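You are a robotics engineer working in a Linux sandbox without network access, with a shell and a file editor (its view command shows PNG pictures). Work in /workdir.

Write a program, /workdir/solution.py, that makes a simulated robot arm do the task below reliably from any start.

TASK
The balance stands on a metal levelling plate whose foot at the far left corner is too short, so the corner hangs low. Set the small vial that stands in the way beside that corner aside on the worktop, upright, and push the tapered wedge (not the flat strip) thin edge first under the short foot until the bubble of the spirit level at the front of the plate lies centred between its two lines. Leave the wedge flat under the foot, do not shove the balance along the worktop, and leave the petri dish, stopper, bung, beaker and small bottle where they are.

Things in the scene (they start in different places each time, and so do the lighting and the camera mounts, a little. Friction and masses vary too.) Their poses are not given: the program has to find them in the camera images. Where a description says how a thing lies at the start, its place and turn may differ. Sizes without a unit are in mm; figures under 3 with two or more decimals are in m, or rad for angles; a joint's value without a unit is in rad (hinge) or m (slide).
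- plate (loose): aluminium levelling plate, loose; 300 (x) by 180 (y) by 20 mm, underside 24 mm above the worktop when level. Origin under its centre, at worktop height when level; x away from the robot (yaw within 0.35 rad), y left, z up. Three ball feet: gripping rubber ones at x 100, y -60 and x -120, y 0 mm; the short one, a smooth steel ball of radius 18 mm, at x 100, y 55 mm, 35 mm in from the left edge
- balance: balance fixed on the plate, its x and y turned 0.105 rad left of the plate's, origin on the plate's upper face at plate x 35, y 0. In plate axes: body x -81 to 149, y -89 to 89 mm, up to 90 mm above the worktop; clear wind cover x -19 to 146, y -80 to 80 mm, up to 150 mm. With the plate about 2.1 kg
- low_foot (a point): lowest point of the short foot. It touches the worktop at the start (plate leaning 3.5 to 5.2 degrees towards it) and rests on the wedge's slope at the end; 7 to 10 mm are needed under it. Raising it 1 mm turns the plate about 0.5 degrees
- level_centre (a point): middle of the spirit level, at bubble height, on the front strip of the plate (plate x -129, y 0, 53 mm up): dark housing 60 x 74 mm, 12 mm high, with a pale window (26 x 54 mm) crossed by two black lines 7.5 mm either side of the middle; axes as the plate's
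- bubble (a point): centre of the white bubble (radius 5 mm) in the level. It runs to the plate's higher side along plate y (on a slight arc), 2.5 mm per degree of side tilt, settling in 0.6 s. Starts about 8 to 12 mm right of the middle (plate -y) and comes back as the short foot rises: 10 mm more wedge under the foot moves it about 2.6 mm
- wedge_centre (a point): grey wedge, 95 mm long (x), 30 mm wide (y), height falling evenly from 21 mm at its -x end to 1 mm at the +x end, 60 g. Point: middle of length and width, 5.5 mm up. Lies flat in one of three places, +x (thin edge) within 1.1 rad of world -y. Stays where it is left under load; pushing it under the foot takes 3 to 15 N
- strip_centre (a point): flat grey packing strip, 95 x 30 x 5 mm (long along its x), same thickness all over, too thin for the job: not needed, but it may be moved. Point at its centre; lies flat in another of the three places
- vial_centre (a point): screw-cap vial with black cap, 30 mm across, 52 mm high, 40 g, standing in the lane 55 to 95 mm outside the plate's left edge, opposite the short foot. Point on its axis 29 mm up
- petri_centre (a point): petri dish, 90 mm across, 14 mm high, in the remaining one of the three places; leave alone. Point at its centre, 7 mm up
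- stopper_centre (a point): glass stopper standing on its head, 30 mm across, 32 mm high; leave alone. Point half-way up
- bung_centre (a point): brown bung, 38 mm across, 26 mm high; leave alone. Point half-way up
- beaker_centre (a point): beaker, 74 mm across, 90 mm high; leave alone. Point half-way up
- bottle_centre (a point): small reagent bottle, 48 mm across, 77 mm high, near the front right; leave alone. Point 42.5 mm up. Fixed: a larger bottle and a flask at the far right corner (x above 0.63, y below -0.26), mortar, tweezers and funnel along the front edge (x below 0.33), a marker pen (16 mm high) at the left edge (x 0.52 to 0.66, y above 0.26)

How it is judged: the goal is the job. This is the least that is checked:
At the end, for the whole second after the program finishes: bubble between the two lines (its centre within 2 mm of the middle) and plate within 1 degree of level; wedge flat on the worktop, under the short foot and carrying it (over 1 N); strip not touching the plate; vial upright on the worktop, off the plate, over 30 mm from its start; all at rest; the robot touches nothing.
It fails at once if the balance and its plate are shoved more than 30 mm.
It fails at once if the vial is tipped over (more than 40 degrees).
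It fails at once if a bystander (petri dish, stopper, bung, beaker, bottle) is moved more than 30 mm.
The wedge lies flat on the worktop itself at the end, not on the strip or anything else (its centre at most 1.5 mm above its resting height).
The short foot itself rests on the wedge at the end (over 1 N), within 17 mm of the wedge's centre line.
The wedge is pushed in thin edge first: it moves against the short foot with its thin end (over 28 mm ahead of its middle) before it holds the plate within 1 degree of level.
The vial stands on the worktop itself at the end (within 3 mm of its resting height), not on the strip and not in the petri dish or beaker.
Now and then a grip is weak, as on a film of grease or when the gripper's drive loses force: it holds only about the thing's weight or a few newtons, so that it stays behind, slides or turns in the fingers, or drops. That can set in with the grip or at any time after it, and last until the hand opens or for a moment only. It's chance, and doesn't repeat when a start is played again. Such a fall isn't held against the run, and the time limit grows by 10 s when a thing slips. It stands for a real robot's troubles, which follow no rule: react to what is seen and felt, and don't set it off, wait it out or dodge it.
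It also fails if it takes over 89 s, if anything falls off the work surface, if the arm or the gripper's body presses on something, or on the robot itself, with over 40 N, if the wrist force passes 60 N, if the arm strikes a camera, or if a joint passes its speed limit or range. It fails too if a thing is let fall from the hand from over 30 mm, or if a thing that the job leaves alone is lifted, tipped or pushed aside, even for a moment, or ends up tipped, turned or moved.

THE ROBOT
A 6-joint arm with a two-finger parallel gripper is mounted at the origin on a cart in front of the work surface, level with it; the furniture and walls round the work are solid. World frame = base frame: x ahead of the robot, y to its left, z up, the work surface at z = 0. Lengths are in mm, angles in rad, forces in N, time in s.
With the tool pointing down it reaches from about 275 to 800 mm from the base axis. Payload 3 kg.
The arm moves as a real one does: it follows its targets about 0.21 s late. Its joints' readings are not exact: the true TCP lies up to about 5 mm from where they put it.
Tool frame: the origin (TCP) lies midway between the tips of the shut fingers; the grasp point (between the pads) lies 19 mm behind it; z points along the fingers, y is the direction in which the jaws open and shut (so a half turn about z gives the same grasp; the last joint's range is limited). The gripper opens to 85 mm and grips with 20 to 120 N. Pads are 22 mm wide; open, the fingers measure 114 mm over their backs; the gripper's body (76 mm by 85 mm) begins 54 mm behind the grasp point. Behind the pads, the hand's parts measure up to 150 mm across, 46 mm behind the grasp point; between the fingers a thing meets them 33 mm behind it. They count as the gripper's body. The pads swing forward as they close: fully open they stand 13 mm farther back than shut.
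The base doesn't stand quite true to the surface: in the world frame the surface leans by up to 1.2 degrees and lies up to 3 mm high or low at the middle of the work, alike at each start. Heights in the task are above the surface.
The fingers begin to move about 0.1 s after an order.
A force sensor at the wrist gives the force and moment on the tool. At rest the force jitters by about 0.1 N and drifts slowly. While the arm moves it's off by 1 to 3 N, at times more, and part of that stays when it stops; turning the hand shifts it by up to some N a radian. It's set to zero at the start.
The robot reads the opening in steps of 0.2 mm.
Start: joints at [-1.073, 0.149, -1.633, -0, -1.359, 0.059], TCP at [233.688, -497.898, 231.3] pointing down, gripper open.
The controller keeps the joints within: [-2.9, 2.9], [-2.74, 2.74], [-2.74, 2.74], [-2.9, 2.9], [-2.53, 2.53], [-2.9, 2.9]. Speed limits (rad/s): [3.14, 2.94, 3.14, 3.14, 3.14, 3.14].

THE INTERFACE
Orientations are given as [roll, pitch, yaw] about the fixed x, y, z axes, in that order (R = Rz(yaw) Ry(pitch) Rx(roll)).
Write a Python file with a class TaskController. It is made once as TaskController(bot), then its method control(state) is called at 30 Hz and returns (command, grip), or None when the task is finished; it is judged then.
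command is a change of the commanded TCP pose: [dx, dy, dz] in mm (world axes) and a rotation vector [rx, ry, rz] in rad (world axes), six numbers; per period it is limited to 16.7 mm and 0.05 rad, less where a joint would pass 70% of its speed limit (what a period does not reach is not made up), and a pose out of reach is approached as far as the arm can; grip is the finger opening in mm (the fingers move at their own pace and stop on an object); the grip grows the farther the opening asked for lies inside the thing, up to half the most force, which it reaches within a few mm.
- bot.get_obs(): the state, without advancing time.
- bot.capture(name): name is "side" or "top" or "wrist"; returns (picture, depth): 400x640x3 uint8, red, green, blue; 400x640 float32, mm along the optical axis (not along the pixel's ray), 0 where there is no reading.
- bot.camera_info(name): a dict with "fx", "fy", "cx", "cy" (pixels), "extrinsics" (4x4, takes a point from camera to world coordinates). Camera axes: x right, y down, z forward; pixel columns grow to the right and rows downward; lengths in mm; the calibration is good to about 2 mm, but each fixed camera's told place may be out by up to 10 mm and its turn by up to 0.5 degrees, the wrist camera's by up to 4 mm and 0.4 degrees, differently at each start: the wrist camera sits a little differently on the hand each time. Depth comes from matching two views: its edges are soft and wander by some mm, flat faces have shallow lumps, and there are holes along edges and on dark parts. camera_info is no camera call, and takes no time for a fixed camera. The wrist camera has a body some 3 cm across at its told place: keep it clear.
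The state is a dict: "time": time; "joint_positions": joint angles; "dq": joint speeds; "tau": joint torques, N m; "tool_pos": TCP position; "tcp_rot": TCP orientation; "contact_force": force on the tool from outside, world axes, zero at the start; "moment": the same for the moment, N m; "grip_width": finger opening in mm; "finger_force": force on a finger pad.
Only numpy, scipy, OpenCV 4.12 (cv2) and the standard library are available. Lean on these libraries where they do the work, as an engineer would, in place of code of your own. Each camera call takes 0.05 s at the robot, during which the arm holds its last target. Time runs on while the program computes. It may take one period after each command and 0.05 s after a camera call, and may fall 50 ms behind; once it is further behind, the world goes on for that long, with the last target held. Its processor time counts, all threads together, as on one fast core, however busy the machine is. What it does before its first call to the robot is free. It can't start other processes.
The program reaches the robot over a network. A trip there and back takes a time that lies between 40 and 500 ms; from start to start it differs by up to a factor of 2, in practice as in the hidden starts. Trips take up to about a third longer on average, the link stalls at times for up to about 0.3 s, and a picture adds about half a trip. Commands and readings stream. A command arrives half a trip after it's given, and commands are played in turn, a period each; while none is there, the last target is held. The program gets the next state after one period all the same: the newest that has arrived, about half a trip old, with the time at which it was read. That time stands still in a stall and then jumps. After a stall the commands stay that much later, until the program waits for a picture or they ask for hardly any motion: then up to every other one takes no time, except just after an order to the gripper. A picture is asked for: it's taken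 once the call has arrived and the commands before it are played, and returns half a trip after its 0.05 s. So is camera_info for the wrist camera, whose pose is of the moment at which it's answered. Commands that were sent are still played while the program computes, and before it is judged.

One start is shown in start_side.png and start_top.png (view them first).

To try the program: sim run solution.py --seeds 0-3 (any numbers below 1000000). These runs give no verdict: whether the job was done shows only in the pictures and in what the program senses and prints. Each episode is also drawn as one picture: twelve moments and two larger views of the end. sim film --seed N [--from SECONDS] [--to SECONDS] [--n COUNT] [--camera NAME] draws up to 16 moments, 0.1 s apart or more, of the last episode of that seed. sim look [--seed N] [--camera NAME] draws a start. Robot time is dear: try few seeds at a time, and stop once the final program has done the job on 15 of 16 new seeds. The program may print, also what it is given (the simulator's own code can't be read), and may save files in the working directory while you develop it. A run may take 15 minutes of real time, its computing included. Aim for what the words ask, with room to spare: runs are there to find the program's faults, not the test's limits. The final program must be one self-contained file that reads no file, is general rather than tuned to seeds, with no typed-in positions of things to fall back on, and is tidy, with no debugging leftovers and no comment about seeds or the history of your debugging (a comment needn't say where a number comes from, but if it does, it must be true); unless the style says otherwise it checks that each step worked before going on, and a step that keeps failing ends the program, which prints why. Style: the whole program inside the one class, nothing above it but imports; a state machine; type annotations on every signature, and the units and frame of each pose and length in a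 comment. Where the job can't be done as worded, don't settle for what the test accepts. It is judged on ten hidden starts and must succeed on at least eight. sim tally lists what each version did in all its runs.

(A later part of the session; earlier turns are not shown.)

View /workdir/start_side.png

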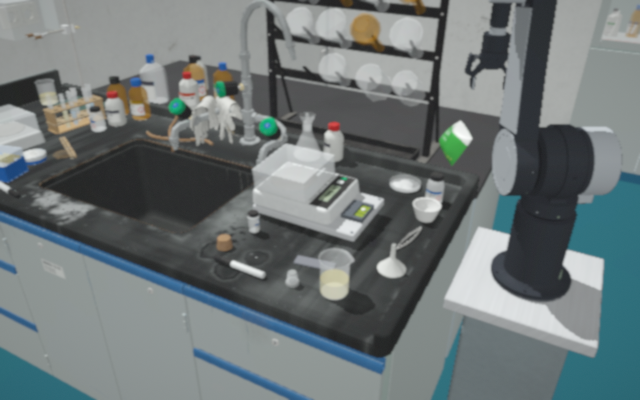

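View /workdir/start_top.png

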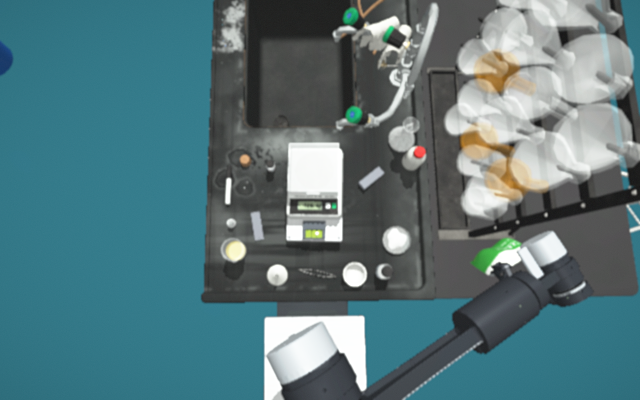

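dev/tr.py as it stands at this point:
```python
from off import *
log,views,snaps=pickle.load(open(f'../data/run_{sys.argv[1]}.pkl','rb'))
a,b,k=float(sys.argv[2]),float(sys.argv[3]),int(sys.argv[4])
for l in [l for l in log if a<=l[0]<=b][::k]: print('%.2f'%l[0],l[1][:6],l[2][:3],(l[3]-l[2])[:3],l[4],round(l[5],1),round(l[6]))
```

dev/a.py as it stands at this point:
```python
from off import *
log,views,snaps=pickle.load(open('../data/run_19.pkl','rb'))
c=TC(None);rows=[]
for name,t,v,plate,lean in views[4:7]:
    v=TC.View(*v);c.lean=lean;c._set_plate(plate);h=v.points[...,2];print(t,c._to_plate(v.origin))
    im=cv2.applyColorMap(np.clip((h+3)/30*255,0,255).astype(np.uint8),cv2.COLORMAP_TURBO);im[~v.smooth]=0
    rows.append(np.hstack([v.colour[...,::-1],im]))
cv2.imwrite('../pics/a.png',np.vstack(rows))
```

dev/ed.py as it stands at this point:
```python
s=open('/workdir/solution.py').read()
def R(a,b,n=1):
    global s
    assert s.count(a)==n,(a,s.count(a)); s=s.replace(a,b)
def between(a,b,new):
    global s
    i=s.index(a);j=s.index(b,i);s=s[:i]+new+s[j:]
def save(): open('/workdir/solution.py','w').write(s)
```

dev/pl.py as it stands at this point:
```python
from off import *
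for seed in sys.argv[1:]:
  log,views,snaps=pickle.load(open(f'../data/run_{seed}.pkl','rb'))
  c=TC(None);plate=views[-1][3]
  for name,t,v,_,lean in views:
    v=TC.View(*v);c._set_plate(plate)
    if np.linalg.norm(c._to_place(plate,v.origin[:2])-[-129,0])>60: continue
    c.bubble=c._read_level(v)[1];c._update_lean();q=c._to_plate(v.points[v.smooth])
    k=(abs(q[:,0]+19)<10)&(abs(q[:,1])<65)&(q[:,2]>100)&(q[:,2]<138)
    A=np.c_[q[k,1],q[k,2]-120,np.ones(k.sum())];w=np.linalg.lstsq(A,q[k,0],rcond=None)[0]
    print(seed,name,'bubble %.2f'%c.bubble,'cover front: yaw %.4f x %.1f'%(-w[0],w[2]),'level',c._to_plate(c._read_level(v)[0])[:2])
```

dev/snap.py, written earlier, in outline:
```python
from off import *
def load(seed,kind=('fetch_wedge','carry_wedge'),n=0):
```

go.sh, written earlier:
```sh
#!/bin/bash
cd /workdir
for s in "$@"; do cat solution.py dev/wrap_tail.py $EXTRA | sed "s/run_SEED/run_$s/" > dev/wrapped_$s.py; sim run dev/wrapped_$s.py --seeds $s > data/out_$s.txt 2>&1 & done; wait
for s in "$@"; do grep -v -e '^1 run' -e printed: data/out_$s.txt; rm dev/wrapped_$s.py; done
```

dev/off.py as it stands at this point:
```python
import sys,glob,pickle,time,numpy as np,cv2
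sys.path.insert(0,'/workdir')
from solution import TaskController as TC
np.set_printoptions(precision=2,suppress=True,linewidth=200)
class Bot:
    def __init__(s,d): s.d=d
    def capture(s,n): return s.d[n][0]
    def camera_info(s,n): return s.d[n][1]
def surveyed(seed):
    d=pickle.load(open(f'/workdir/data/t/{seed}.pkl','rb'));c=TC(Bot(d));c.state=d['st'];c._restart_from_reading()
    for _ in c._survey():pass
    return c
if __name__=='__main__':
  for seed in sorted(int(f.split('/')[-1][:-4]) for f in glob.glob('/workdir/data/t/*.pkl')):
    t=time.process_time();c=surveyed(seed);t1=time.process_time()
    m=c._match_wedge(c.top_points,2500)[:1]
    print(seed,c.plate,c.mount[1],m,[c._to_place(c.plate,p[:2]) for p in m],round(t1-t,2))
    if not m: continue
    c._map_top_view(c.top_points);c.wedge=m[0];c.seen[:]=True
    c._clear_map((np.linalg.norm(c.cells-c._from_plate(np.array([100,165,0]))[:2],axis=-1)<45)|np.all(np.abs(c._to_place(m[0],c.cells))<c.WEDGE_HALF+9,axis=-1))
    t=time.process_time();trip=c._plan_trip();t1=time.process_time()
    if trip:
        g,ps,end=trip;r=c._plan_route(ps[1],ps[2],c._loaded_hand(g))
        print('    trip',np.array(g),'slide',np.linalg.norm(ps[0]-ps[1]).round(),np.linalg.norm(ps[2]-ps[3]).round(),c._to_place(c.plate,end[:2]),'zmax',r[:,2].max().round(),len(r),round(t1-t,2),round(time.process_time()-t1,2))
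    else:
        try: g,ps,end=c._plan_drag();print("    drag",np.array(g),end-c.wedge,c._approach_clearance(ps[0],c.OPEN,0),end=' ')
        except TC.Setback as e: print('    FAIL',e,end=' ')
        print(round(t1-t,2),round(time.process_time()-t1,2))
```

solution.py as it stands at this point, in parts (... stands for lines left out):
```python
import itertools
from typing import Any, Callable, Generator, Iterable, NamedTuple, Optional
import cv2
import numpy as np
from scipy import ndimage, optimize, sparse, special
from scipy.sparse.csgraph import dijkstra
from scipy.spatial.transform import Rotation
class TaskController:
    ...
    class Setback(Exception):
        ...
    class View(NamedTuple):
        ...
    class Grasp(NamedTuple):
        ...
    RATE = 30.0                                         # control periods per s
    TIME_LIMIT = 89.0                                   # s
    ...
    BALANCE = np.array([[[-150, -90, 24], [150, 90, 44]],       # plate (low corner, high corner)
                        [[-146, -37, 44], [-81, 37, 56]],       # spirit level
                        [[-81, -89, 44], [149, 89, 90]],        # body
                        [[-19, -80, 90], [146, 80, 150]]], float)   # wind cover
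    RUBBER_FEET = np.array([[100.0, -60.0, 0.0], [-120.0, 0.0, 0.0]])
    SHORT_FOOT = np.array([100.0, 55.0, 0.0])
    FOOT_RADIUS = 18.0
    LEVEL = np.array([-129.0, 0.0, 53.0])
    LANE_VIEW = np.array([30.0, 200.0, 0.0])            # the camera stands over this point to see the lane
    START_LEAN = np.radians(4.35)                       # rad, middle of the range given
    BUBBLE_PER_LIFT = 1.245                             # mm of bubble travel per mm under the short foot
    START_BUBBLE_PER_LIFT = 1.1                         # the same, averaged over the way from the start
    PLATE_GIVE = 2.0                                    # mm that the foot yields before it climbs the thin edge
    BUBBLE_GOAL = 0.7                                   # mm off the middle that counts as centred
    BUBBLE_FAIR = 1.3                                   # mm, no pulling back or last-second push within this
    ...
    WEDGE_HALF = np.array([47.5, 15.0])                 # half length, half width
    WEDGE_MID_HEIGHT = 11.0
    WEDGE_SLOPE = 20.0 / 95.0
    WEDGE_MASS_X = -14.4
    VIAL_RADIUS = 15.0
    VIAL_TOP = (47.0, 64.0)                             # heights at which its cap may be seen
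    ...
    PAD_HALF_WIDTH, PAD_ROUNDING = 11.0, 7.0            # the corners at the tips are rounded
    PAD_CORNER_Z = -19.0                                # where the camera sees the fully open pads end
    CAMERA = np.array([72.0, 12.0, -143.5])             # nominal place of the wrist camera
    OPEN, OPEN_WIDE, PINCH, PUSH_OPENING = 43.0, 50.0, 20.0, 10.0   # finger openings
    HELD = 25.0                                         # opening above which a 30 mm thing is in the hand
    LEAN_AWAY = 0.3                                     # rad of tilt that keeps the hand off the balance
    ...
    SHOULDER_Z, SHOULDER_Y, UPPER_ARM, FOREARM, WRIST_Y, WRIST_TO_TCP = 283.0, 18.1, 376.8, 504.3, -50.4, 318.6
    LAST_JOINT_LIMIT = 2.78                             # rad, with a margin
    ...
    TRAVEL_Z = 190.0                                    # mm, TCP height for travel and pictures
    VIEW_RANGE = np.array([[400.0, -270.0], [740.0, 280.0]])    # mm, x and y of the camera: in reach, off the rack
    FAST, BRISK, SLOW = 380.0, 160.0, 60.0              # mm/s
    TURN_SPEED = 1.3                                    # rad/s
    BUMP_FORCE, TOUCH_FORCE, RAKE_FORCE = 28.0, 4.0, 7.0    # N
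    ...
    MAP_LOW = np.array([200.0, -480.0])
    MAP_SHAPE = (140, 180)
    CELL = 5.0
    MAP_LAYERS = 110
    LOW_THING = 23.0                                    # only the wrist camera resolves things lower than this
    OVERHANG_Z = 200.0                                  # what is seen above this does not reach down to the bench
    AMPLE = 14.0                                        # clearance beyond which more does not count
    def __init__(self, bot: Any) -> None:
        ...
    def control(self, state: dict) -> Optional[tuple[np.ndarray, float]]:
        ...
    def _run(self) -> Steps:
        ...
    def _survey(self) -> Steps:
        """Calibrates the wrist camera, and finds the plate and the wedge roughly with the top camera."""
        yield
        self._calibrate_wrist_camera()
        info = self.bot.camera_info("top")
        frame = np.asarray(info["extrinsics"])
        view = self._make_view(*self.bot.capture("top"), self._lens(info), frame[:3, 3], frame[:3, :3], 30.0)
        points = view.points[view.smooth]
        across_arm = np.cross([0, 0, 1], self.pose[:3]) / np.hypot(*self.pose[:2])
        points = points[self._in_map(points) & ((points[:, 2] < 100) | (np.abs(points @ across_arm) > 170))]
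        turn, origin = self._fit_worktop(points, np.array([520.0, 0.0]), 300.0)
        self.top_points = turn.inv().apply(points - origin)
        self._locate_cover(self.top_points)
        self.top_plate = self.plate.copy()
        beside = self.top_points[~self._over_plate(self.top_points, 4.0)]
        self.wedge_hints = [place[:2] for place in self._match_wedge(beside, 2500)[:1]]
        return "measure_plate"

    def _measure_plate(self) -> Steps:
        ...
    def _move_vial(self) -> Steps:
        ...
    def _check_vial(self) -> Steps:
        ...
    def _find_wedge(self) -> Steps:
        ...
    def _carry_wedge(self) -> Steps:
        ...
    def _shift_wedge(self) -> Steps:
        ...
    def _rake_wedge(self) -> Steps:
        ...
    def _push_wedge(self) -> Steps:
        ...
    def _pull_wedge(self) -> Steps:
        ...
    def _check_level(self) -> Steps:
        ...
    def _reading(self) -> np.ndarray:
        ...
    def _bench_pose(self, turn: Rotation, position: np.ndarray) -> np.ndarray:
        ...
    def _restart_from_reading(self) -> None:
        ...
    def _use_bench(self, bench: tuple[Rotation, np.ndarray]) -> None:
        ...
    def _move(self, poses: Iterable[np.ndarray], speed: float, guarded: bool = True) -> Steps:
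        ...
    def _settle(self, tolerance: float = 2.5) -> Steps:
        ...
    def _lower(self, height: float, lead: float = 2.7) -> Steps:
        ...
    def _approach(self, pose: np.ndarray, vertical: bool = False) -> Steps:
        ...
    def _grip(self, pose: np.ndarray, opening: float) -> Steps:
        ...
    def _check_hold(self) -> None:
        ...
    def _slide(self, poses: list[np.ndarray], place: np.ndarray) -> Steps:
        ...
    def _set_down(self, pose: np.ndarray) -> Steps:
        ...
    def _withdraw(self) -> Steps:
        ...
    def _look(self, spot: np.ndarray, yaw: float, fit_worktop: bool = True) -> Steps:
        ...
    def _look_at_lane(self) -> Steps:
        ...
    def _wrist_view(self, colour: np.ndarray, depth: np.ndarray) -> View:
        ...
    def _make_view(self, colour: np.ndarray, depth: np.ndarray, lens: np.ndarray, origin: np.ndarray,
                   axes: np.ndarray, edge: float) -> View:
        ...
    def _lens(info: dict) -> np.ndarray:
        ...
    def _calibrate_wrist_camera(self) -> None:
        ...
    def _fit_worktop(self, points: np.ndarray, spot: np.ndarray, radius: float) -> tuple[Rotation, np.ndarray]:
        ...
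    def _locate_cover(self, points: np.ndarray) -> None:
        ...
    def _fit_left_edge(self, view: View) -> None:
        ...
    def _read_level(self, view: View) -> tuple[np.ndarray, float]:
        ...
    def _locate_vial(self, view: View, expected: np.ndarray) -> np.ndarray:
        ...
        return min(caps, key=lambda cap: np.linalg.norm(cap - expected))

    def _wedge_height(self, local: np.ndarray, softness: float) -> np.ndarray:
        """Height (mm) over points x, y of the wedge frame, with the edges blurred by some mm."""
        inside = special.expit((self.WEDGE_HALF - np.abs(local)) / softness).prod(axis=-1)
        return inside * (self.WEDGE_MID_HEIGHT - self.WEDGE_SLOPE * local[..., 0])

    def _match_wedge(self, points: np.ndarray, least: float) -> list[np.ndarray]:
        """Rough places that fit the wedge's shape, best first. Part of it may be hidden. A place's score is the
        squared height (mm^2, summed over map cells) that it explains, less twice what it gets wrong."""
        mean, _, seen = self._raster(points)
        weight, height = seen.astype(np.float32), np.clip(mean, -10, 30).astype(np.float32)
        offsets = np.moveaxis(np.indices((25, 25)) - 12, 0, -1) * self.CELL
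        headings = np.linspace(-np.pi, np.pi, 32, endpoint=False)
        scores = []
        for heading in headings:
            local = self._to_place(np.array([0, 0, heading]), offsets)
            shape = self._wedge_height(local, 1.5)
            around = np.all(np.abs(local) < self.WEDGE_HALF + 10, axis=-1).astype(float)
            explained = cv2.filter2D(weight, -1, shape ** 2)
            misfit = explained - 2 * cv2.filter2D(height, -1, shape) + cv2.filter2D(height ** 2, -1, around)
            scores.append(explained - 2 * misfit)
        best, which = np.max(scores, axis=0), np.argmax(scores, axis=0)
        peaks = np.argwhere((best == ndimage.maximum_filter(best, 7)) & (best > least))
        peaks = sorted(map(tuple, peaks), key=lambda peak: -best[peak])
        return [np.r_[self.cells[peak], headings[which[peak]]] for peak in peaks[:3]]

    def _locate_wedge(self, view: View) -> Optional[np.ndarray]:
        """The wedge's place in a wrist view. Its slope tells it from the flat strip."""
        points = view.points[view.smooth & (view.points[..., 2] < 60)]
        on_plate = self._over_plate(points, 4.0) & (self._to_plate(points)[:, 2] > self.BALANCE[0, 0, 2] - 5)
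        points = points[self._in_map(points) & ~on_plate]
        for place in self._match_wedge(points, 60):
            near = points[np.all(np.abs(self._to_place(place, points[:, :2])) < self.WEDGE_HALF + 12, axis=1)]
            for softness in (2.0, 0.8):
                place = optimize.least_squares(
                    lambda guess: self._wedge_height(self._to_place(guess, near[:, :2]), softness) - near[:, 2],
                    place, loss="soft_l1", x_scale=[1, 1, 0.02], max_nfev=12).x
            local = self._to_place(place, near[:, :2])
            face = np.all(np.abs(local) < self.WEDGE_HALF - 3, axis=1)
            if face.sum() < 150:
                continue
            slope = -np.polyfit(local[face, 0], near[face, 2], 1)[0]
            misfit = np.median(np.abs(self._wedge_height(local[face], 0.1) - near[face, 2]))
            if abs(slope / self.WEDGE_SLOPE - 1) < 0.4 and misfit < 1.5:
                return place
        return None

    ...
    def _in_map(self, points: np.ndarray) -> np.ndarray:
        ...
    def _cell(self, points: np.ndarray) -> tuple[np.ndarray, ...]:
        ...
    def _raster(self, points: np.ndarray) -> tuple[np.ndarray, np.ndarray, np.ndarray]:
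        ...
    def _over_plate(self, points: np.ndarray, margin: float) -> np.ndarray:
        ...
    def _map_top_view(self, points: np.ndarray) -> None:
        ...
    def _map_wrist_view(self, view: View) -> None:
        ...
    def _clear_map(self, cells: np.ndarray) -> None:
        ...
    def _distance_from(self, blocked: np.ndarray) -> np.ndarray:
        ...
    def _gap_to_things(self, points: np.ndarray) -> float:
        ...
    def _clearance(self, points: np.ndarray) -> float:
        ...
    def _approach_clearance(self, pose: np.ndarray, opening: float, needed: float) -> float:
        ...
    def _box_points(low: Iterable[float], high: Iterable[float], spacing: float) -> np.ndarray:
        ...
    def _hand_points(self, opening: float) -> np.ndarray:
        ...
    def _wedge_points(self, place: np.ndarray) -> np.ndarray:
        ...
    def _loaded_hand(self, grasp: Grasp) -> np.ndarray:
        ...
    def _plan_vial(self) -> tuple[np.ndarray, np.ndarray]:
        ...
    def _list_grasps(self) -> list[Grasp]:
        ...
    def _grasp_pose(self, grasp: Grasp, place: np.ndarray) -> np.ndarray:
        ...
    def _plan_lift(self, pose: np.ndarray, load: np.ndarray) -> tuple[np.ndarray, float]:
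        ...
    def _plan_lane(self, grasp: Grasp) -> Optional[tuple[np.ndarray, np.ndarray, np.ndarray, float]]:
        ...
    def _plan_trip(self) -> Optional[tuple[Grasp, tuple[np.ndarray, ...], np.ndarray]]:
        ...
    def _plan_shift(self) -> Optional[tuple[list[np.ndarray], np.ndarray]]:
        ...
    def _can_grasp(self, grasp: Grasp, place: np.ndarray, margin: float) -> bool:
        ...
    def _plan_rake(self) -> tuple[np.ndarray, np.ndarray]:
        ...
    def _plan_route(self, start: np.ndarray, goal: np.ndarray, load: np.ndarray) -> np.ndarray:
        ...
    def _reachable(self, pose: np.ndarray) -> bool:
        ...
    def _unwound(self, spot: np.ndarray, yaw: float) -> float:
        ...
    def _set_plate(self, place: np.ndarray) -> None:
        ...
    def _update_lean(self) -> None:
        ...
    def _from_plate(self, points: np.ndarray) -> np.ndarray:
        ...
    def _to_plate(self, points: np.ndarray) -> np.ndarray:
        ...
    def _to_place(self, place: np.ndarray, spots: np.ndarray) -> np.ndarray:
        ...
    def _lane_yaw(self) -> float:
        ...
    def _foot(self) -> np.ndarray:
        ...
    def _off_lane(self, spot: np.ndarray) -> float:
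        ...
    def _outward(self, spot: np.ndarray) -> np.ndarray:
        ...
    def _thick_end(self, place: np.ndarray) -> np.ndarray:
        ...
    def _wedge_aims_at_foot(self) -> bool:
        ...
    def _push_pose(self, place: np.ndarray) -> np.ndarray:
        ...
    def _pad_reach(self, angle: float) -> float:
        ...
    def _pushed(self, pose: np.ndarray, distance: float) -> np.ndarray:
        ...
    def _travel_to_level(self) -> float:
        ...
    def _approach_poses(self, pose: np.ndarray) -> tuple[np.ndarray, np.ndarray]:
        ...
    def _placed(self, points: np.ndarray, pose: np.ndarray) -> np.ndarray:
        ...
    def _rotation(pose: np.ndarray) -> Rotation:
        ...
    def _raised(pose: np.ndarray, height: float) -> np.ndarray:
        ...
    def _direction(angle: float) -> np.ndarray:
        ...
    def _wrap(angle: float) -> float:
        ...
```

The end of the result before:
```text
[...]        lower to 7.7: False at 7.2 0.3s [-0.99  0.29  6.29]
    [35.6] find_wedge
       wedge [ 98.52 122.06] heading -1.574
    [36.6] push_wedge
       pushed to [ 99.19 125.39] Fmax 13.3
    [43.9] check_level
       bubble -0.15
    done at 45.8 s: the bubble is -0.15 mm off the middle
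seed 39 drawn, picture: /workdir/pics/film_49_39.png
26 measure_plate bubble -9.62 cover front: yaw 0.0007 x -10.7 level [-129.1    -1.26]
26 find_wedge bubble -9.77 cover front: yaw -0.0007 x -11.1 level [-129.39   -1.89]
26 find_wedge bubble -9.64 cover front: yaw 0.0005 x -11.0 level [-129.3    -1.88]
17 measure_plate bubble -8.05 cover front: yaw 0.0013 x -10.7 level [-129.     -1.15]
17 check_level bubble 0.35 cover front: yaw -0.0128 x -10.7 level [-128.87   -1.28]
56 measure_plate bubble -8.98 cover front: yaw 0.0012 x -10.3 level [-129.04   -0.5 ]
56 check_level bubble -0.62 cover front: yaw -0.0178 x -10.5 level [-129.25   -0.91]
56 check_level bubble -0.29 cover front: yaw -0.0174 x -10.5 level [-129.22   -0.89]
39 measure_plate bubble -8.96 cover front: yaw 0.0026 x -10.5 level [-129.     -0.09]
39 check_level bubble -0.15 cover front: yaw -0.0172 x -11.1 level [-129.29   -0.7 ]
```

```bash
cd /workdir/dev; python3 tr.py 56 21.6 23.1 2; echo; python3 tr.py 56 31.5 33 2; cat > a.py <<'E'
from off import *
from scipy import optimize
log,views,snaps=pickle.load(open('../data/run_26.pkl','rb'))
c=TC(None);rows=[]
for name,t,v,plate,lean in views[4:5]:
    v=TC.View(*v);c.lean=lean;c._set_plate(plate);h=v.points[...,2];print(t,c._to_plate(v.origin))
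    im=cv2.applyColorMap(np.clip((h+3)/30*255,0,255).astype(np.uint8),cv2.COLORMAP_TURBO);im[~v.smooth]=0
    rows.append(cv2.resize(np.hstack([v.colour[40:240,200:400,::-1],im[40:240,200:400]]),None,fx=3,fy=3))
    P=v.points[v.smooth];q=c._to_plate(P);k=(P[:,2]>2.5)&(P[:,2]<15)&(abs(q[:,1]+95)<25)&(abs(q[:,0]-30)<70);print(k.sum(),np.percentile(q[k],[2,50,98],axis=0))
cv2.imwrite('../pics/a.png',np.vstack(rows))
E
python3 a.py; python3 snap.py 39 >/dev/null; cp ../pics/a.png ../pics/b.png; python3 a.py >/dev/null
```

View /workdir/pics/a.png

View /workdir/pics/b.png

```text
21.62 carry_ [ 582.39 -255.9     3.  ] [ 0.09 -0.26  0.98] [-1.72 -1.09 -0.06] 43.0 0
21.69 carry_ [ 582.39 -255.9     3.  ] [ 0.05 -0.24  0.74] [-1.77 -1.01 -0.26] 43.0 0
21.76 carry_ [ 582.39 -255.9     3.  ] [ 0.07 -0.25  0.65] [-1.72 -0.95 -0.19] 41.5 0
21.82 carry_ [ 582.39 -255.9     3.  ] [ 0.08 -0.25  0.61] [-1.51 -0.81 -0.22] 33.3 0
21.89 carry_ [ 582.39 -255.9     3.5 ] [ 0.26 -0.34  0.33] [-0.8  -1.07 15.25] 27.4 58
21.95 carry_ [ 582.39 -255.9     4.67] [ 0.26 -0.34 -0.84] [-0.92 -1.22 16.02] 27.4 58
22.02 carry_ [ 582.39 -255.9     6.33] [ 0.26 -0.34 -2.51] [-0.86 -1.1  15.89] 27.4 58
22.09 carry_ [ 582.39 -255.9     7.67] [ 0.26 -0.34 -3.84] [-1.03 -1.12 15.74] 27.4 58
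22.16 carry_ [ 582.39 -255.9     8.34] [ 0.26 -0.34 -4.51] [-0.86 -1.11 15.79] 27.4 58
22.22 carry_ [ 582.43 -256.3     8.43] [ 0.22  0.05 -4.6 ] [-0.9  -1.24 15.83] 27.4 58
22.29 carry_ [ 582.62 -258.29    8.43] [ 0.03  2.05 -4.6 ] [-1.01 -1.11 15.7 ] 27.4 58
22.36 carry_ [ 582.96 -261.87    8.43] [-0.3   5.63 -4.6 ] [-0.9  -1.19 15.86] 27.4 58
22.42 carry_ [ 583.22 -264.66    8.43] [-0.57  8.42 -4.6 ] [-1.1  -1.05 15.83] 27.4 58
22.49 carry_ [ 583.33 -265.85    8.43] [-0.86  9.72 -4.83] [-1.38 -0.76 -0.77] 27.2 63
22.56 carry_ [ 583.33 -265.85    9.19] [-1.7  10.03 -5.61] [-1.86 -0.47 -0.52] 29.6 6
22.62 carry_ [ 583.33 -265.85   13.  ] [-2.4  10.3  -9.03] [-1.96 -0.36 -0.52] 29.9 4
22.69 carry_ [ 583.33 -265.85   19.86] [ -1.28   8.77 -14.12] [-1.71 -0.49 -0.35] 29.9 4
22.76 carry_ [ 583.33 -265.85   29.44] [  0.22   6.2  -21.55] [-1.24 -1.03 -0.3 ] 29.9 3
22.82 carry_ [ 583.33 -265.85   37.16] [  0.62   4.09 -27.68] [-1.32 -0.72 -0.44] 26.9 0
22.89 carry_ [ 583.33 -265.85   37.16] [ -0.32   2.9  -26.6 ] [-1.97 -0.46 -0.38] 20.3 0
22.96 carry_ [ 583.33 -265.85   37.16] [ -1.8    2.36 -24.08] [-2.76 -0.72 -1.75] 20.0 0
23.02 carry_ [ 583.33 -265.85   37.16] [ -2.13   1.76 -17.86] [-2.64 -0.6   0.33] 20.0 0
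23.09 carry_ [ 583.33 -265.85   37.16] [ -1.11   0.95 -10.42] [-2.38  0.11  0.83] 25.9 0

31.51 carry_ [ 594.75 -243.59    5.01] [ 0.12 -0.53  2.7 ] [-1.78 -1.14 -0.5 ] 43.0 0
31.57 carry_ [ 594.75 -243.59    4.74] [ 0.21 -0.41  2.7 ] [-1.73 -1.26 -0.22] 43.0 0
31.64 carry_ [ 594.75 -243.59    4.23] [ 0.24 -0.35  2.7 ] [-1.62 -1.15 -0.13] 43.0 0
31.71 carry_ [ 594.75 -243.59    3.68] [ 0.18 -0.28  2.69] [-1.83 -1.01 -0.36] 43.0 0
31.77 carry_ [ 594.75 -243.59    3.68] [ 0.11 -0.24  2.25] [-1.56 -0.7  -0.27] 43.0 0
31.84 carry_ [ 594.75 -243.59    3.68] [ 0.1  -0.24  1.88] [-2.15 -0.81 -0.  ] 43.0 0
31.91 carry_ [ 594.75 -243.59    3.68] [ 0.12 -0.24  1.49] [-1.87 -1.04 -0.21] 43.0 0
31.98 carry_ [ 594.75 -243.59    3.68] [ 0.12 -0.24  1.1 ] [-1.63 -1.19 -0.34] 43.0 0
32.04 carry_ [ 594.75 -243.59    3.68] [ 0.08 -0.23  0.82] [-2.11 -1.02 -0.45] 43.0 0
32.11 carry_ [ 594.75 -243.59    3.68] [ 0.07 -0.22  0.67] [-1.84 -0.92 -0.4 ] 43.0 0
32.17 carry_ [ 594.75 -243.59    3.68] [ 0.08 -0.23  0.62] [-1.79 -1.07 -0.54] 38.3 0
32.24 carry_ [ 594.75 -243.59    4.27] [ 0.13 -0.28  0.13] [-4.84 -1.31 15.65] 28.7 35
32.30 carry_ [ 594.75 -243.59    7.23] [ 0.29 -0.36 -2.73] [-2.98 -2.3  16.8 ] 27.9 61
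32.37 carry_ [ 594.75 -243.59   12.57] [ 0.3  -0.37 -8.05] [-2.92 -2.02 16.82] 27.9 61
32.43 carry_ [ 594.75 -243.59   20.27] [  0.1   -0.24 -16.04] [-2.46 -0.63 -1.53] 27.9 61
32.50 carry_ [ 594.75 -243.59   29.82] [  0.16  -0.27 -25.52] [-1.73 -1.46 -0.4 ] 29.4 20
32.58 carry_ [ 594.75 -243.59   37.66] [  0.15  -0.26 -33.38] [-1.69 -1.28 -0.02] 29.9 2
32.63 carry_ [ 594.75 -243.59   43.13] [ -0.43   0.09 -38.27] [-2.24 -1.4  -0.58] 29.9 2
32.71 carry_ [ 594.75 -243.59   46.23] [ -2.15   1.38 -36.6 ] [-2.08 -0.75 -1.09] 29.9 1
32.77 carry_ [ 594.75 -243.59   46.9 ] [ -2.87   2.25 -29.78] [-1.35 -0.88 -1.14] 24.7 0
32.84 carry_ [ 594.75 -243.59   46.9 ] [ -3.01   2.82 -21.62] [-0.77 -0.75 -0.55] 20.0 0
32.91 carry_ [ 594.75 -243.59   46.9 ] [ -2.08   2.81 -13.73] [-1.53 -0.5   0.22] 20.0 0
32.98 carry_ [ 594.75 -243.59   46.9 ] [-0.91  1.83 -7.39] [-2.38 -2.4  -0.51] 20.5 0
19.8583 [  36.29 -172.99  328.  ]
502 [[   4.74 -104.68   -2.24]
 [  18.74  -91.43    0.15]
 [  35.25  -83.24    3.76]]
```

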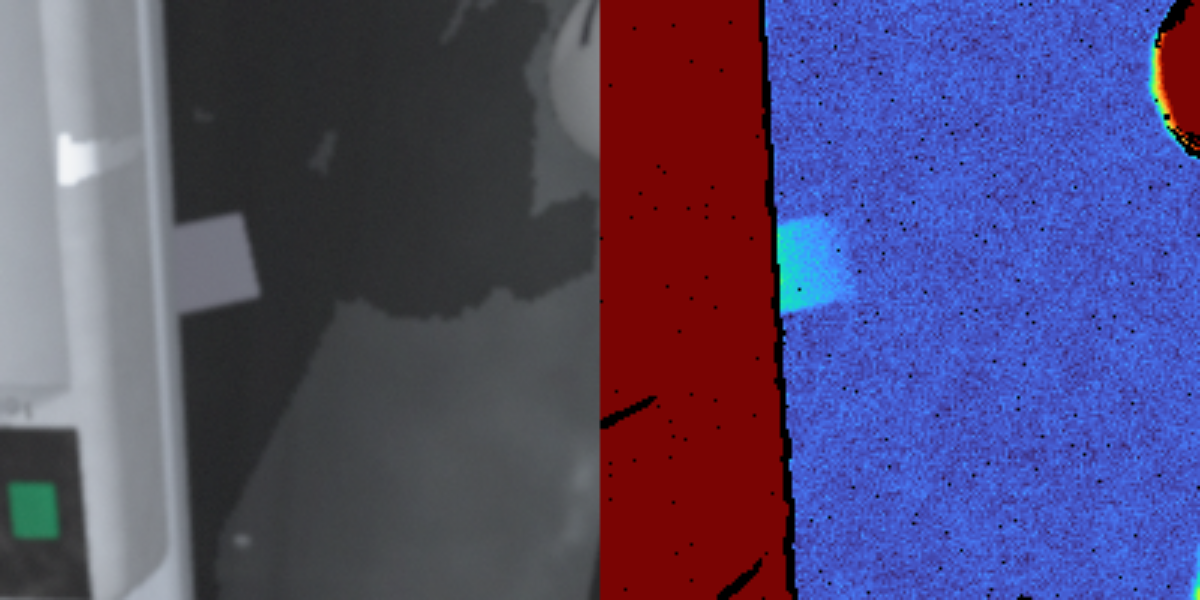

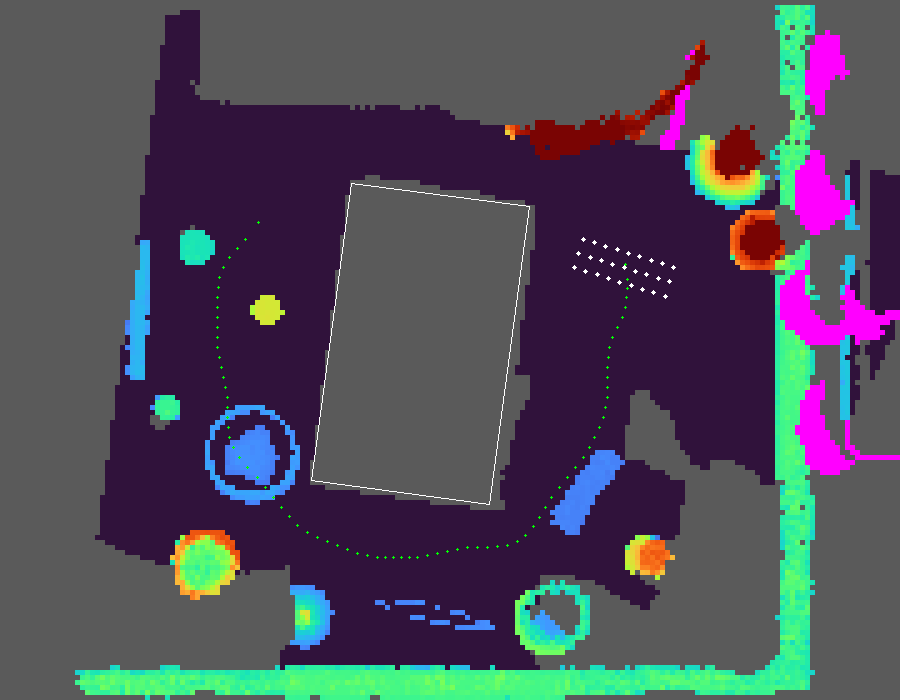

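```bash
cd /workdir/dev; cat > a.py <<'E'
from off import *
from scipy import optimize
log,views,snaps=pickle.load(open('../data/run_26.pkl','rb'))
self=c=TC(None)
for name,t,v,plate,lean in [views[4],views[8]]:
    view=TC.View(*v);c.lean=lean;c._set_plate(plate)
    points = view.points[view.smooth & (view.points[..., 2] < 60)]
    on_plate = self._over_plate(points, 4.0) & (self._to_plate(points)[:, 2] > self.BALANCE[0, 0, 2] - 5)
    points = points[self._in_map(points) & ~on_plate]
    mean,top,seen=c._raster(points);i,j=c._cell(c._from_plate(np.array([19,-95,0.])))
    print(mean[i-7:i+8,j-6:j+8].round(0))
    print([ (c._to_place(plate,p[:2]),round(p[2]-plate[2],2)) for p in c._match_wedge(points,60)])
E
python3 a.py
```

```text
[[ 0. -0. -0. -0.  0. -0. -0.  0.  0.  0.  0.  0.  0.  0.]
 [-0. -0.  0. -0.  0. -0. -0.  0.  0.  0.  0.  0.  0.  0.]
 [ 0.  0. -0.  0. -0. -0. -0. -0.  0.  0.  0.  0.  0.  0.]
 [ 0.  0. -0.  0. -0. -0.  0.  1.  1.  0.  0.  0.  0.  0.]
 [ 0.  0. -0.  0.  0.  2.  4.  6.  6.  0.  0.  0.  0.  0.]
 [-0.  0.  0.  1.  2.  4.  4.  5.  6.  0.  0.  0.  0.  0.]
 [ 0.  0.  0.  1.  2.  3.  4.  5.  6.  0.  0.  0.  0.  0.]
 [ 0. -0. -0.  0.  2.  3.  4.  4.  6.  0.  0.  0.  0.  0.]
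 [-0.  0. -0. -0.  1.  2.  3.  4.  6.  0.  0.  0.  0.  0.]
 [ 0. -0.  0.  0.  1.  2.  3.  4.  5.  3.  0.  0.  0.  0.]
 [ 0. -0. -0.  0.  0.  1.  1.  1.  0.  0.  0.  0.  0.  0.]
 [ 0. -0. -0.  0.  0. -0. -0.  0.  0.  0.  0.  0.  0.  0.]
 [ 0. -0. -0.  0. -0.  0.  0. -0. -0. -0.  0.  0.  0.  0.]
 [-0. -0. -0. -0. -0.  0. -0. -0. -0.  0.  0.  0.  0.  0.]
 [-0. -0. -0.  0.  0. -0.  0. -0.  0.  0.  0.  0.  0.  0.]]
[(array([-219.14,  257.37]), np.float64(0.5)), (array([-265.71,  241.35]), np.float64(-3.03)), (array([-154.87,  -99.55]), np.float64(1.48))]
[[-0. -0.  0.  0. -0. -0. -0. -0. -0.  0.  0.  0.  0.  0.]
 [-0.  0.  0.  0.  0.  0. -0.  0. -0.  0.  0.  0.  0.  0.]
 [ 0.  0.  0.  0.  0. -0.  0.  0.  0.  0.  0.  0.  0.  0.]
 [-0. -0.  0.  0. -0. -1.  0.  1.  2.  0.  0.  0.  0.  0.]
 [-0.  0. -0.  0.  0.  1.  3.  5.  6.  0.  0.  0.  0.  0.]
 [-0. -0. -0.  1.  3.  3.  4.  5.  6.  0.  0.  0.  0.  0.]
 [ 0.  0.  0.  1.  2.  3.  4.  5.  6.  0.  0.  0.  0.  0.]
 [ 0. -0. -0.  0.  1.  3.  4.  5.  6.  0.  0.  0.  0.  0.]
 [-0. -0. -1.  0.  1.  2.  3.  4.  6.  7.  0.  0.  0.  0.]
 [-0. -0. -0. -0.  1.  2.  3.  4.  5.  4.  0.  0.  0.  0.]
 [ 0.  0. -0. -0.  0.  1.  2.  1.  1.  0.  0.  0.  0.  0.]
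 [-0. -0. -0. -0. -0.  0.  0.  0.  0.  1.  0.  0.  0.  0.]
 [ 0. -0. -0. -0.  0.  0.  0. -0.  0.  0.  0.  0.  0.  0.]
 [ 0. -0. -0.  0.  0. -0. -0. -0. -0.  0.  0.  0.  0.  0.]
 [-0. -0.  0.  0. -0.  0. -0.  0. -0.  0.  0.  0.  0.  0.]]
[(array([-265.71,  241.35]), np.float64(-3.03)), (array([-219.58,  252.39]), np.float64(0.31)), (array([-159.85,  -99.12]), np.float64(1.48))]
```

```bash
cd /workdir/dev; python3 - <<'E'
from ed import *
R("""        weight, height = seen.astype(np.float32), np.clip(mean, -10, 30).astype(np.float32)
""","""        may_hide = self._over_plate(np.dstack([self.cells, np.zeros(self.MAP_SHAPE)]), 25.0)
        weight = np.select([seen, may_hide], [1.0, 0.0], 0.15).astype(np.float32)
        height = np.clip(mean, -10, 30).astype(np.float32)
""")
R("Part of it may be hidden. A place's score is the\n        squared","The plate may hide part of it. A place's\n        score is the squared")
R("for peak in peaks[:3]]","for peak in peaks[:4]]")
R("""            cost = distance / 60 + 10 * abs(across_jaws - turn) + max(0, 115 - from_wedge) / 8
""","""            cost = distance / 60 + 10 * abs(across_jaws - turn) + max(0, 115 - from_wedge) / 8
            cost += 3 * (bearing > 0)                       # the wedge will come by on the robot's side
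""")
R("""A state that is entered too often, or one setback thrice, ends the run.""","""A state entered too often, or a setback that keeps coming, ends the run.""")
R("""                setbacks.append(str(setback))
                yield from self._withdraw()
                if setbacks.count(str(setback)) >= 3:""","""                setbacks.append((name, str(setback)))
                yield from self._withdraw()
                if setbacks.count(setbacks[-1]) >= 4:""")
save()
E
python3 a.py | grep array; ./go.sh 26 7 28; python3 pl.py 7 28
```

```text
[(array([-219.14,  257.37]), np.float64(0.5)), (array([-265.71,  241.35]), np.float64(-3.03)), (array([-154.87,  -99.55]), np.float64(1.48)), (array([-144.26, -150.66]), np.float64(-1.07))]
[(array([-265.71,  241.35]), np.float64(-3.03)), (array([-219.58,  252.39]), np.float64(0.31)), (array([-159.85,  -99.12]), np.float64(1.48)), (array([-149.24, -150.23]), np.float64(-1.26))]
seed 26: ran (57.28 s, 6.78 s of it while the program computed)
  peaks (forces smoothed over 0.04 s; joint_speed as a share of its limit): {'wrist_N': 5.03, 'joint_speed': 0.37}
    [0.0] survey
       mount [  74.97   13.17 -142.89] plate [ 544.45 -101.43    0.11] hints [array([717.5, 262.5])]
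    [0.0] measure_plate
       plate [ 553.17 -109.9     0.09] [ 8.72 -8.46 -0.02] bubble -9.64 vial [100.73 151.01]
    [5.8] move_vial
       grip [639.67  43.3   17.     1.43   0.3    0.  ]
       lower to 17.0: False at 19.4 0.4s [-0.8   0.06 -0.12]
       width 27.9 58.9
       lower to 18.0: False at 20.4 0.8s [-0.36 -0.06 -0.49]
    [13.3] check_vial
       vial [187.64 128.3 ]
    [14.9] find_wedge
    24.2 s, find_wedge: no wedge is to be seen lying flat on the worktop
    [24.2] find_wedge
    34.8 s, find_wedge: no wedge is to be seen lying flat on the worktop
    [34.8] find_wedge
    45.0 s, find_wedge: no wedge is to be seen lying flat on the worktop
    [45.0] find_wedge
    55.4 s, find_wedge: no wedge is to be seen lying flat on the worktop
    giving up: no wedge is to be seen lying flat on the worktop
seed 26 drawn, picture: /workdir/pics/film_50_26.png
seed 7: ran (50.18 s, 1.49 s of it while the program computed)
  peaks (forces smoothed over 0.04 s; joint_speed as a share of its limit): {'wrist_N': 16.86, 'joint_speed': 0.42}
    [0.0] survey
       mount [  72.1    13.56 -143.12] plate [567.22  16.74  -0.18] hints [array([517.5, 147.5])]
    [0.0] measure_plate
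       plate [564.02  14.64  -0.17] [-3.2 -2.1  0. ] bubble -8.39 vial [ 84.95 170.54]
    [5.7] move_vial
       grip [673.   163.56  17.     0.88   0.3    0.  ]
       lower to 17.0: False at 19.4 0.4s [-2.51  0.48 -0.09]
       width 27.9 59.2
       lower to 18.0: False at 20.5 1.5s [-2.37  0.21 -0.5 ]
    [14.0] check_vial
       vial [  7.95 215.66]
    [15.6] find_wedge
       wedge [-72.37 114.77] heading -1.544
    [16.9] carry_wedge
       route z [108.  82.  78.  66.]
       grip [515.05 158.87   3.68   1.43   0.15   0.  ]
       lower to 3.7: False at 6.0 0.4s [-3.09 -0.3  -0.03]
       width 28.2 61.4
       lower to 4.7: False at 7.0 1.0s [-3.68 -0.4  -0.47]
       lower to 4.7: False at 7.2 1.6s [-2.92 -0.47 -0.35]
    [30.9] find_wedge
       wedge [100.57 127.62] heading -1.567
    [32.1] push_wedge
       pushed to [100.23 127.96] Fmax 6.3
    [39.4] check_level
       bubble -0.79
    [41.4] push_wedge
       pushed to [100.22 126.06] Fmax 6.3
    [46.7] check_level
       bubble -0.09
    done at 48.7 s: the bubble is -0.09 mm off the middle
seed 7 drawn, picture: /workdir/pics/film_52_7.png
seed 28: ran (47.35 s, 1.85 s of it while the program computed)
  peaks (forces smoothed over 0.04 s; joint_speed as a share of its limit): {'wrist_N': 15.34, 'joint_speed': 0.42}
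    [0.0] survey
       mount [  70.6    14.19 -145.14] plate [541.7  -15.28  -0.29] hints [array([ 667.5, -172.5])]
    [0.0] measure_plate
       plate [542.88 -26.74  -0.29] [  1.17 -11.45   0.  ] bubble -7.70 vial [109.09 175.29]
    [6.0] move_vial
       grip [693.58 105.61  17.     0.91   0.3    0.  ]
       lower to 17.0: False at 19.4 0.5s [-0.15  2.06 -0.24]
       width 27.7 59.4
       lower to 18.0: False at 20.6 1.5s [-0.17  1.55 -0.57]
    [14.5] check_vial
       vial [ 12.95 213.76]
    [16.0] find_wedge
       wedge [ 165.79 -116.53] heading -1.752
    [18.4] carry_wedge
       route z [23. 23. 30. 34. 51. 62. 62. 42. 31. 38. 46. 44. 75. 77. 59.]
       grip [ 663.33 -196.26    3.68    1.1    -0.15    0.  ]
       lower to 3.7: False at 6.0 0.5s [-0.78  0.85  0.25]
       width 27.2 60.8
       lower to 4.7: False at 7.2 1.0s [-0.83  0.95 -0.24]
    [34.1] find_wedge
       wedge [101.05 194.17] heading -1.555
    [35.0] push_wedge
       pushed to [100.12 131.13] Fmax 11.0
    [43.8] check_level
       bubble -0.61
    done at 45.8 s: the bubble is -0.61 mm off the middle
seed 28 drawn, picture: /workdir/pics/film_51_28.png
7 measure_plate bubble -8.44 cover front: yaw 0.0003 x -10.9 level [-129.      0.28]
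7 check_level bubble -0.71 cover front: yaw -0.0312 x -11.4 level [-129.24   -0.13]
7 check_level bubble -0.07 cover front: yaw -0.0314 x -11.3 level [-129.26   -0.13]
28 measure_plate bubble -7.78 cover front: yaw 0.0030 x -10.3 level [-129.     -0.71]
28 check_level bubble -0.60 cover front: yaw -0.0221 x -10.5 level [-129.14   -0.9 ]
```

```bash
cd /workdir/dev; python3 - <<'E'
from ed import *
R("scores.append(explained - 2 * misfit)","scores.append(explained / (misfit + floor))")
R("(best > least)","(best > 2.2)")
between("    def _match_wedge","        mean, _, seen",'''    def _match_wedge(self, points: np.ndarray, floor: float) -> list[np.ndarray]:
        """Rough places that fit the wedge's shape, best first; the plate may hide part of it.

        A place scores the squared height that it explains over the squared error that it leaves plus a floor
        for the camera's noise, all in mm^2 summed over map cells."""
''')
R("self._match_wedge(beside, 2500)","self._match_wedge(beside, 600.0)")
R("self._match_wedge(points, 60)","self._match_wedge(points, 40.0)")
R("for peak in peaks[:4]]","for peak in peaks[:5]]")
save()
E
cat > w.py <<'E'
from off import *
import os
for seed in sorted(int(f.split('/')[-1][:-4]) for f in glob.glob('/workdir/data/t/*.pkl')):
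    c=surveyed(seed);print(seed,[c._to_place(c.plate,p).round() for p in c.wedge_hints],end=' | ')
print()
c=TC(None)
for f in sorted(glob.glob('../data/run_*.pkl')):
    log,views,snaps=pickle.load(open(f,'rb'));o=[]
    for name,t,v,plate,lean in views[1:]:
        c.lean=lean;c._set_plate(plate);t=time.process_time();p=c._locate_wedge(TC.View(*v))
        o.append(name[:7]+(':-' if p is None else ':%d,%d,%.2f'%(*c._to_place(plate,p[:2]),c._wrap(p[2]-plate[2]))))
    print(f[12:-4],*o,round(time.process_time()-t,2))
E
export OMP_NUM_THREADS=1 OPENBLAS_NUM_THREADS=1; python3 w.py
```

```text
3 [array([-31., 207.])] | 4 [array([ 183., -161.])] | 5 [array([-87., 172.])] | 6 [array([-102.,  203.])] | 7 [array([-75., 119.])] | 8 [array([  -1., -228.])] | 9 [array([ -61., -156.])] | 10 [array([-207.,  415.])] | 11 [array([-135.,  163.])] | 12 [array([ -20., -274.])] | 13 [array([-156.,  266.])] | 14 [array([-197., -149.])] | 15 [array([  24., -113.])] | 17 [array([-108., -102.])] | 18 [array([-122.,  162.])] | 19 [array([101., 354.])] | 21 [array([-106., -137.])] | 26 [array([105., 386.])] | 28 [array([ 171., -115.])] | 37 [array([ 190., -159.])] | 38 [array([-117.,  277.])] | 41 [array([-60., 329.])] | 48 [array([-118., -127.])] | 52 [array([  20., -268.])] | 55 [array([-173.,  170.])] | 56 [array([  37., -141.])] | 57 [array([ -39., -211.])] | 61 [array([-44., 183.])] | 
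10 measure:- check_v:- find_we:- find_we:25,-96,-0.90 find_we:0,-114,-1.46 find_we:98,208,-1.56 check_l:- check_l:- 0.71
15 measure:- check_v:- find_we:20,-112,0.07 find_we:15,-145,0.26 find_we:98,173,-1.59 check_l:- check_l:- 0.76
17 measure:- check_v:- find_we:-107,-109,-0.32 find_we:-108,-150,-0.29 find_we:101,216,-1.58 check_l:- 0.73
19 measure:- check_v:- find_we:- find_we:19,-54,-1.09 find_we:21,-53,-1.16 find_we:- find_we:- find_we:- find_we:- find_we:19,-55,-1.08 find_we:20,-53,-1.15 0.68
26 measure:- check_v:- find_we:- find_we:13,-61,-1.36 find_we:- find_we:- find_we:- find_we:13,-61,-1.35 find_we:- find_we:- find_we:- 0.75
28 measure:- check_v:- find_we:165,-116,-1.75 find_we:101,194,-1.55 check_l:- 0.84
3 measure:-35,205,-1.32 check_v:-28,201,-1.35 find_we:-28,200,-1.35 find_we:101,175,-1.57 check_l:- check_l:- 0.63
39 measure:- check_v:- find_we:103,-188,-1.74 find_we:98,122,-1.57 check_l:- 0.75
4 measure:- check_v:- check_v:- 0.92
52 measure:- check_v:- find_we:14,-272,-2.35 find_we:99,176,-1.58 check_l:- check_l:- 0.57
56 measure:- check_v:- find_we:29,-140,-2.20 find_we:31,-145,-2.19 find_we:29,-143,-2.19 find_we:101,224,-1.57 check_l:- check_l:- 0.58
7 measure:-72,114,-1.54 check_v:-71,113,-1.56 find_we:-72,114,-1.54 find_we:100,127,-1.57 check_l:- check_l:- 0.61
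```

```bash
cd /workdir/dev; python3 - <<'E'
from ed import *
R("        points = view.points[view.smooth & (view.points[..., 2] < 60)]","        points = view.points[view.smooth & (view.points[..., 2] < 60)][::2]")
R("if face.sum() < 150:","if face.sum() < 60:")
save()
E
./go.sh 26 19
```

```text
seed 26: ran (24.33 s, 2.54 s of it while the program computed)
  peaks (forces smoothed over 0.04 s; joint_speed as a share of its limit): {'wrist_N': 5.13, 'joint_speed': 0.37}
    [0.0] survey
       mount [  74.97   13.17 -142.89] plate [ 544.45 -101.43    0.11] hints [array([717.5, 262.5])]
    [0.0] measure_plate
       plate [ 553.15 -109.87    0.09] [ 8.7  -8.44 -0.02] bubble -9.61 vial [100.81 150.87]
    [5.7] move_vial
       grip [639.84  43.13  17.     1.43   0.3    0.  ]
       lower to 17.0: False at 19.3 0.5s [-0.43  0.12 -0.21]
       width 27.9 59.0
       lower to 18.0: False at 20.5 0.8s [-0.43 -0.3  -0.16]
    [13.2] check_vial
       vial [187.81 128.6 ]
    [14.8] find_wedge
       wedge [ 14.09 -61.03] heading -1.367
    [19.4] carry_wedge
    [19.4] shift_wedge
    [19.4] rake_wedge
    19.4 s, rake_wedge: the wedge lies where the hand cannot get at it
    [19.4] find_wedge
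       wedge [ 12.42 -60.27] heading -1.354
    [21.0] carry_wedge
    [21.0] shift_wedge
    [21.0] rake_wedge
    21.0 s, rake_wedge: the wedge lies where the hand cannot get at it
    [21.0] find_wedge
       wedge [ 12.46 -60.04] heading -1.382
    [21.7] carry_wedge
    [21.7] shift_wedge
    [21.7] rake_wedge
    21.7 s, rake_wedge: the wedge lies where the hand cannot get at it
    [21.7] find_wedge
       wedge [ 10.85 -61.29] heading -1.317
    [22.6] carry_wedge
    [22.6] shift_wedge
    giving up: rake_wedge has not worked in 3 tries
seed 26 drawn, picture: /workdir/pics/film_54_26.png
seed 19: ran (33.56 s, 4.5 s of it while the program computed)
  peaks (forces smoothed over 0.04 s; joint_speed as a share of its limit): {'wrist_N': 10.79, 'joint_speed': 0.42}
    [0.0] survey
       mount [  72.85   14.42 -143.63] plate [569.34 -83.47  -0.26] hints [array([442.5, 302.5])]
    [0.0] measure_plate
       plate [558.65 -94.71  -0.28] [-10.69 -11.24  -0.01] bubble -8.27 vial [104.88 162.29]
    [5.9] move_vial
       grip [699.42  28.75  17.     0.77   0.3    0.  ]
       lower to 17.0: False at 19.3 0.5s [-0.95 -0.49 -0.05]
       width 27.9 59.2
       lower to 18.0: False at 20.5 1.5s [-1.07 -0.25 -0.35]
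    [14.7] check_vial
       vial [ 16.31 215.51]
    [16.4] find_wedge
       wedge [ 23.16 -53.53] heading -1.136
    [21.0] carry_wedge
    [21.0] shift_wedge
    [21.0] rake_wedge
    21.0 s, rake_wedge: the wedge lies where the hand cannot get at it
    [21.0] find_wedge
       wedge [ 20.91 -55.57] heading -1.080
    [24.7] carry_wedge
    [24.7] shift_wedge
    [24.7] rake_wedge
    24.7 s, rake_wedge: the wedge lies where the hand cannot get at it
    [24.7] find_wedge
       wedge [ 20.92 -54.69] heading -1.071
    [28.3] carry_wedge
    [28.3] shift_wedge
    [28.3] rake_wedge
    28.3 s, rake_wedge: the wedge lies where the hand cannot get at it
    [28.3] find_wedge
       wedge [ 20.26 -54.82] heading -1.069
    [31.7] carry_wedge
    [31.7] shift_wedge
    giving up: rake_wedge has not worked in 3 tries
seed 19 drawn, picture: /workdir/pics/film_53_19.png
```

```bash
cd /workdir/dev; cat > a.py <<'E'
from snap import *
for seed in (26,19):
  c,_=load(seed)
  for u in (30,37,42):
    for tilt in (0.15,0.3,0.45,0.6):
      o=[]
      for turn in (0,-.35,.35):
        tip=c.wedge[:2]+u*c._direction(c.wedge[2]);p=np.array([*tip,11-u*.21+c._pad_reach(tilt),c.plate[2]-np.pi/2+turn,tilt,0])
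        H=c._placed(c.hands[0.0],p);g=[c._clearance(h[None]) for h in H];k=np.argmin(g)
        o.append('%.0f things %.0f appr %.0f at %s'%(g[k],c._gap_to_things(H),c._approach_clearance(p,0.0,-99),c.hands[0.0][k].round()))
      print(seed,u,tilt,c._to_place(c.plate,tip).round(),*o,sep=' | ')
E
python3 a.py
```

```text
26 | 30 | 0.15 | [ 20. -90.] | -8 things 46 appr -8 at [-27.  40. -73.] | -20 things 68 appr -20 at [-18.  62. -66.] | -18 things 33 appr -18 at [-18. -62. -66.]
26 | 30 | 0.3 | [ 20. -90.] | -2 things 33 appr -5 at [-11.  -7. -21.] | -12 things 49 appr -12 at [-18.  62. -66.] | -12 things 9 appr -12 at [-18. -62. -66.]
26 | 30 | 0.45 | [ 20. -90.] | 2 things 20 appr -5 at [-11.  14. -21.] | -3 things 33 appr -5 at [-11.  14. -21.] | -5 things -5 appr -5 at [  92.   -8. -180.]
26 | 30 | 0.6 | [ 20. -90.] | -5 things -5 appr -5 at [  43.   18. -345.] | 0 things 0 appr -5 at [  33.  -33. -370.] | -5 things -5 appr -5 at [  56.   -8. -180.]
26 | 37 | 0.15 | [ 22. -97.] | -2 things 39 appr -2 at [-27.  40. -73.] | -15 things 59 appr -15 at [-18.  62. -66.] | -15 things 22 appr -15 at [-18. -62. -66.]
26 | 37 | 0.3 | [ 22. -97.] | 5 things 27 appr -5 at [-11.   0. -21.] | -5 things 44 appr -5 at [-18.  62. -66.] | -5 things 5 appr -5 at [-18. -62. -66.]
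26 | 37 | 0.45 | [ 22. -97.] | 9 things 20 appr -5 at [-11.  14. -21.] | 4 things 33 appr -5 at [-11.  14. -21.] | -5 things -5 appr -5 at [  74.   -8. -161.]
26 | 37 | 0.6 | [ 22. -97.] | -5 things -5 appr -5 at [  43.   18. -320.] | 0 things 0 appr -5 at [  33.  -33. -370.] | -5 things -5 appr -5 at [  56.   -8. -180.]
26 | 42 | 0.15 | [  23. -102.] | 3 things 37 appr 3 at [-27.  40. -73.] | -10 things 52 appr -10 at [-18.  62. -66.] | -10 things 17 appr -10 at [-18. -62. -66.]
26 | 42 | 0.3 | [  23. -102.] | 10 things 21 appr -5 at [-11. -14. -21.] | -1 things 43 appr -5 at [-18.  62. -66.] | -5 things -5 appr -5 at [  92.   -8. -124.]
26 | 42 | 0.45 | [  23. -102.] | 12 things 20 appr -5 at [-11. -14. -10.] | 9 things 28 appr -5 at [-15.  34. -42.] | -5 things -5 appr -5 at [  74.   -8. -161.]
26 | 42 | 0.6 | [  23. -102.] | -5 things -5 appr -5 at [  47.    0. -320.] | 0 things 0 appr -5 at [  33.  -33. -345.] | -5 things -5 appr -5 at [  56.   -8. -180.]
19 | 30 | 0.15 | [ 36. -81.] | -14 things 83 appr -14 at [-38.   0. -95.] | -20 things 78 appr -20 at [-15.  34. -64.] | -20 things 66 appr -20 at [-15. -34. -64.]
19 | 30 | 0.3 | [ 36. -81.] | -7 things 55 appr -7 at [-11.  14. -32.] | -18 things 61 appr -18 at [-18.  62. -66.] | -16 things 50 appr -16 at [-18. -44. -66.]
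19 | 30 | 0.45 | [ 36. -81.] | -5 things 20 appr -5 at [-11. -14. -21.] | -13 things 20 appr -13 at [-18.  62. -66.] | -13 things 44 appr -13 at [-18. -62. -66.]
19 | 30 | 0.6 | [ 36. -81.] | -5 things 23 appr -5 at [-11.  14. -21.] | -5 things 30 appr -5 at [-11.  14. -21.] | -6 things 0 appr -6 at [-11. -14. -21.]
19 | 37 | 0.15 | [ 39. -87.] | -13 things 76 appr -13 at [-27.  40. -73.] | -20 things 73 appr -20 at [-18.  62. -66.] | -19 things 63 appr -19 at [-18. -44. -66.]
19 | 37 | 0.3 | [ 39. -87.] | -2 things 50 appr -2 at [-11.  14. -32.] | -16 things 52 appr -16 at [-18.  62. -66.] | -16 things 49 appr -16 at [-18. -62. -66.]
19 | 37 | 0.45 | [ 39. -87.] | -2 things 27 appr -5 at [-11.  14. -21.] | -7 things 22 appr -7 at [-18.  62. -66.] | -7 things 36 appr -7 at [-18. -62. -66.]
19 | 37 | 0.6 | [ 39. -87.] | 2 things 17 appr -5 at [-11.  14. -21.] | -3 things 20 appr -5 at [-11.  14. -21.] | -5 things -5 appr -5 at [  47.    0. -345.]
19 | 42 | 0.15 | [ 41. -92.] | -8 things 71 appr -8 at [-27.  40. -73.] | -22 things 66 appr -22 at [-18.  62. -66.] | -20 things 60 appr -20 at [-18. -62. -66.]
19 | 42 | 0.3 | [ 41. -92.] | -0 things 46 appr -0 at [-11. -14. -21.] | -12 things 47 appr -12 at [-18.  62. -66.] | -12 things 39 appr -12 at [-18. -62. -66.]
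19 | 42 | 0.45 | [ 41. -92.] | 3 things 22 appr -5 at [-11.  14. -21.] | -2 things 28 appr -5 at [-18.  62. -66.] | -2 things 35 appr -5 at [-18. -62. -66.]
19 | 42 | 0.6 | [ 41. -92.] | 6 things 11 appr -5 at [-11. -14. -10.] | 1 things 20 appr -5 at [-11.  14. -21.] | -5 things -5 appr -5 at [  47.    0. -345.]
```

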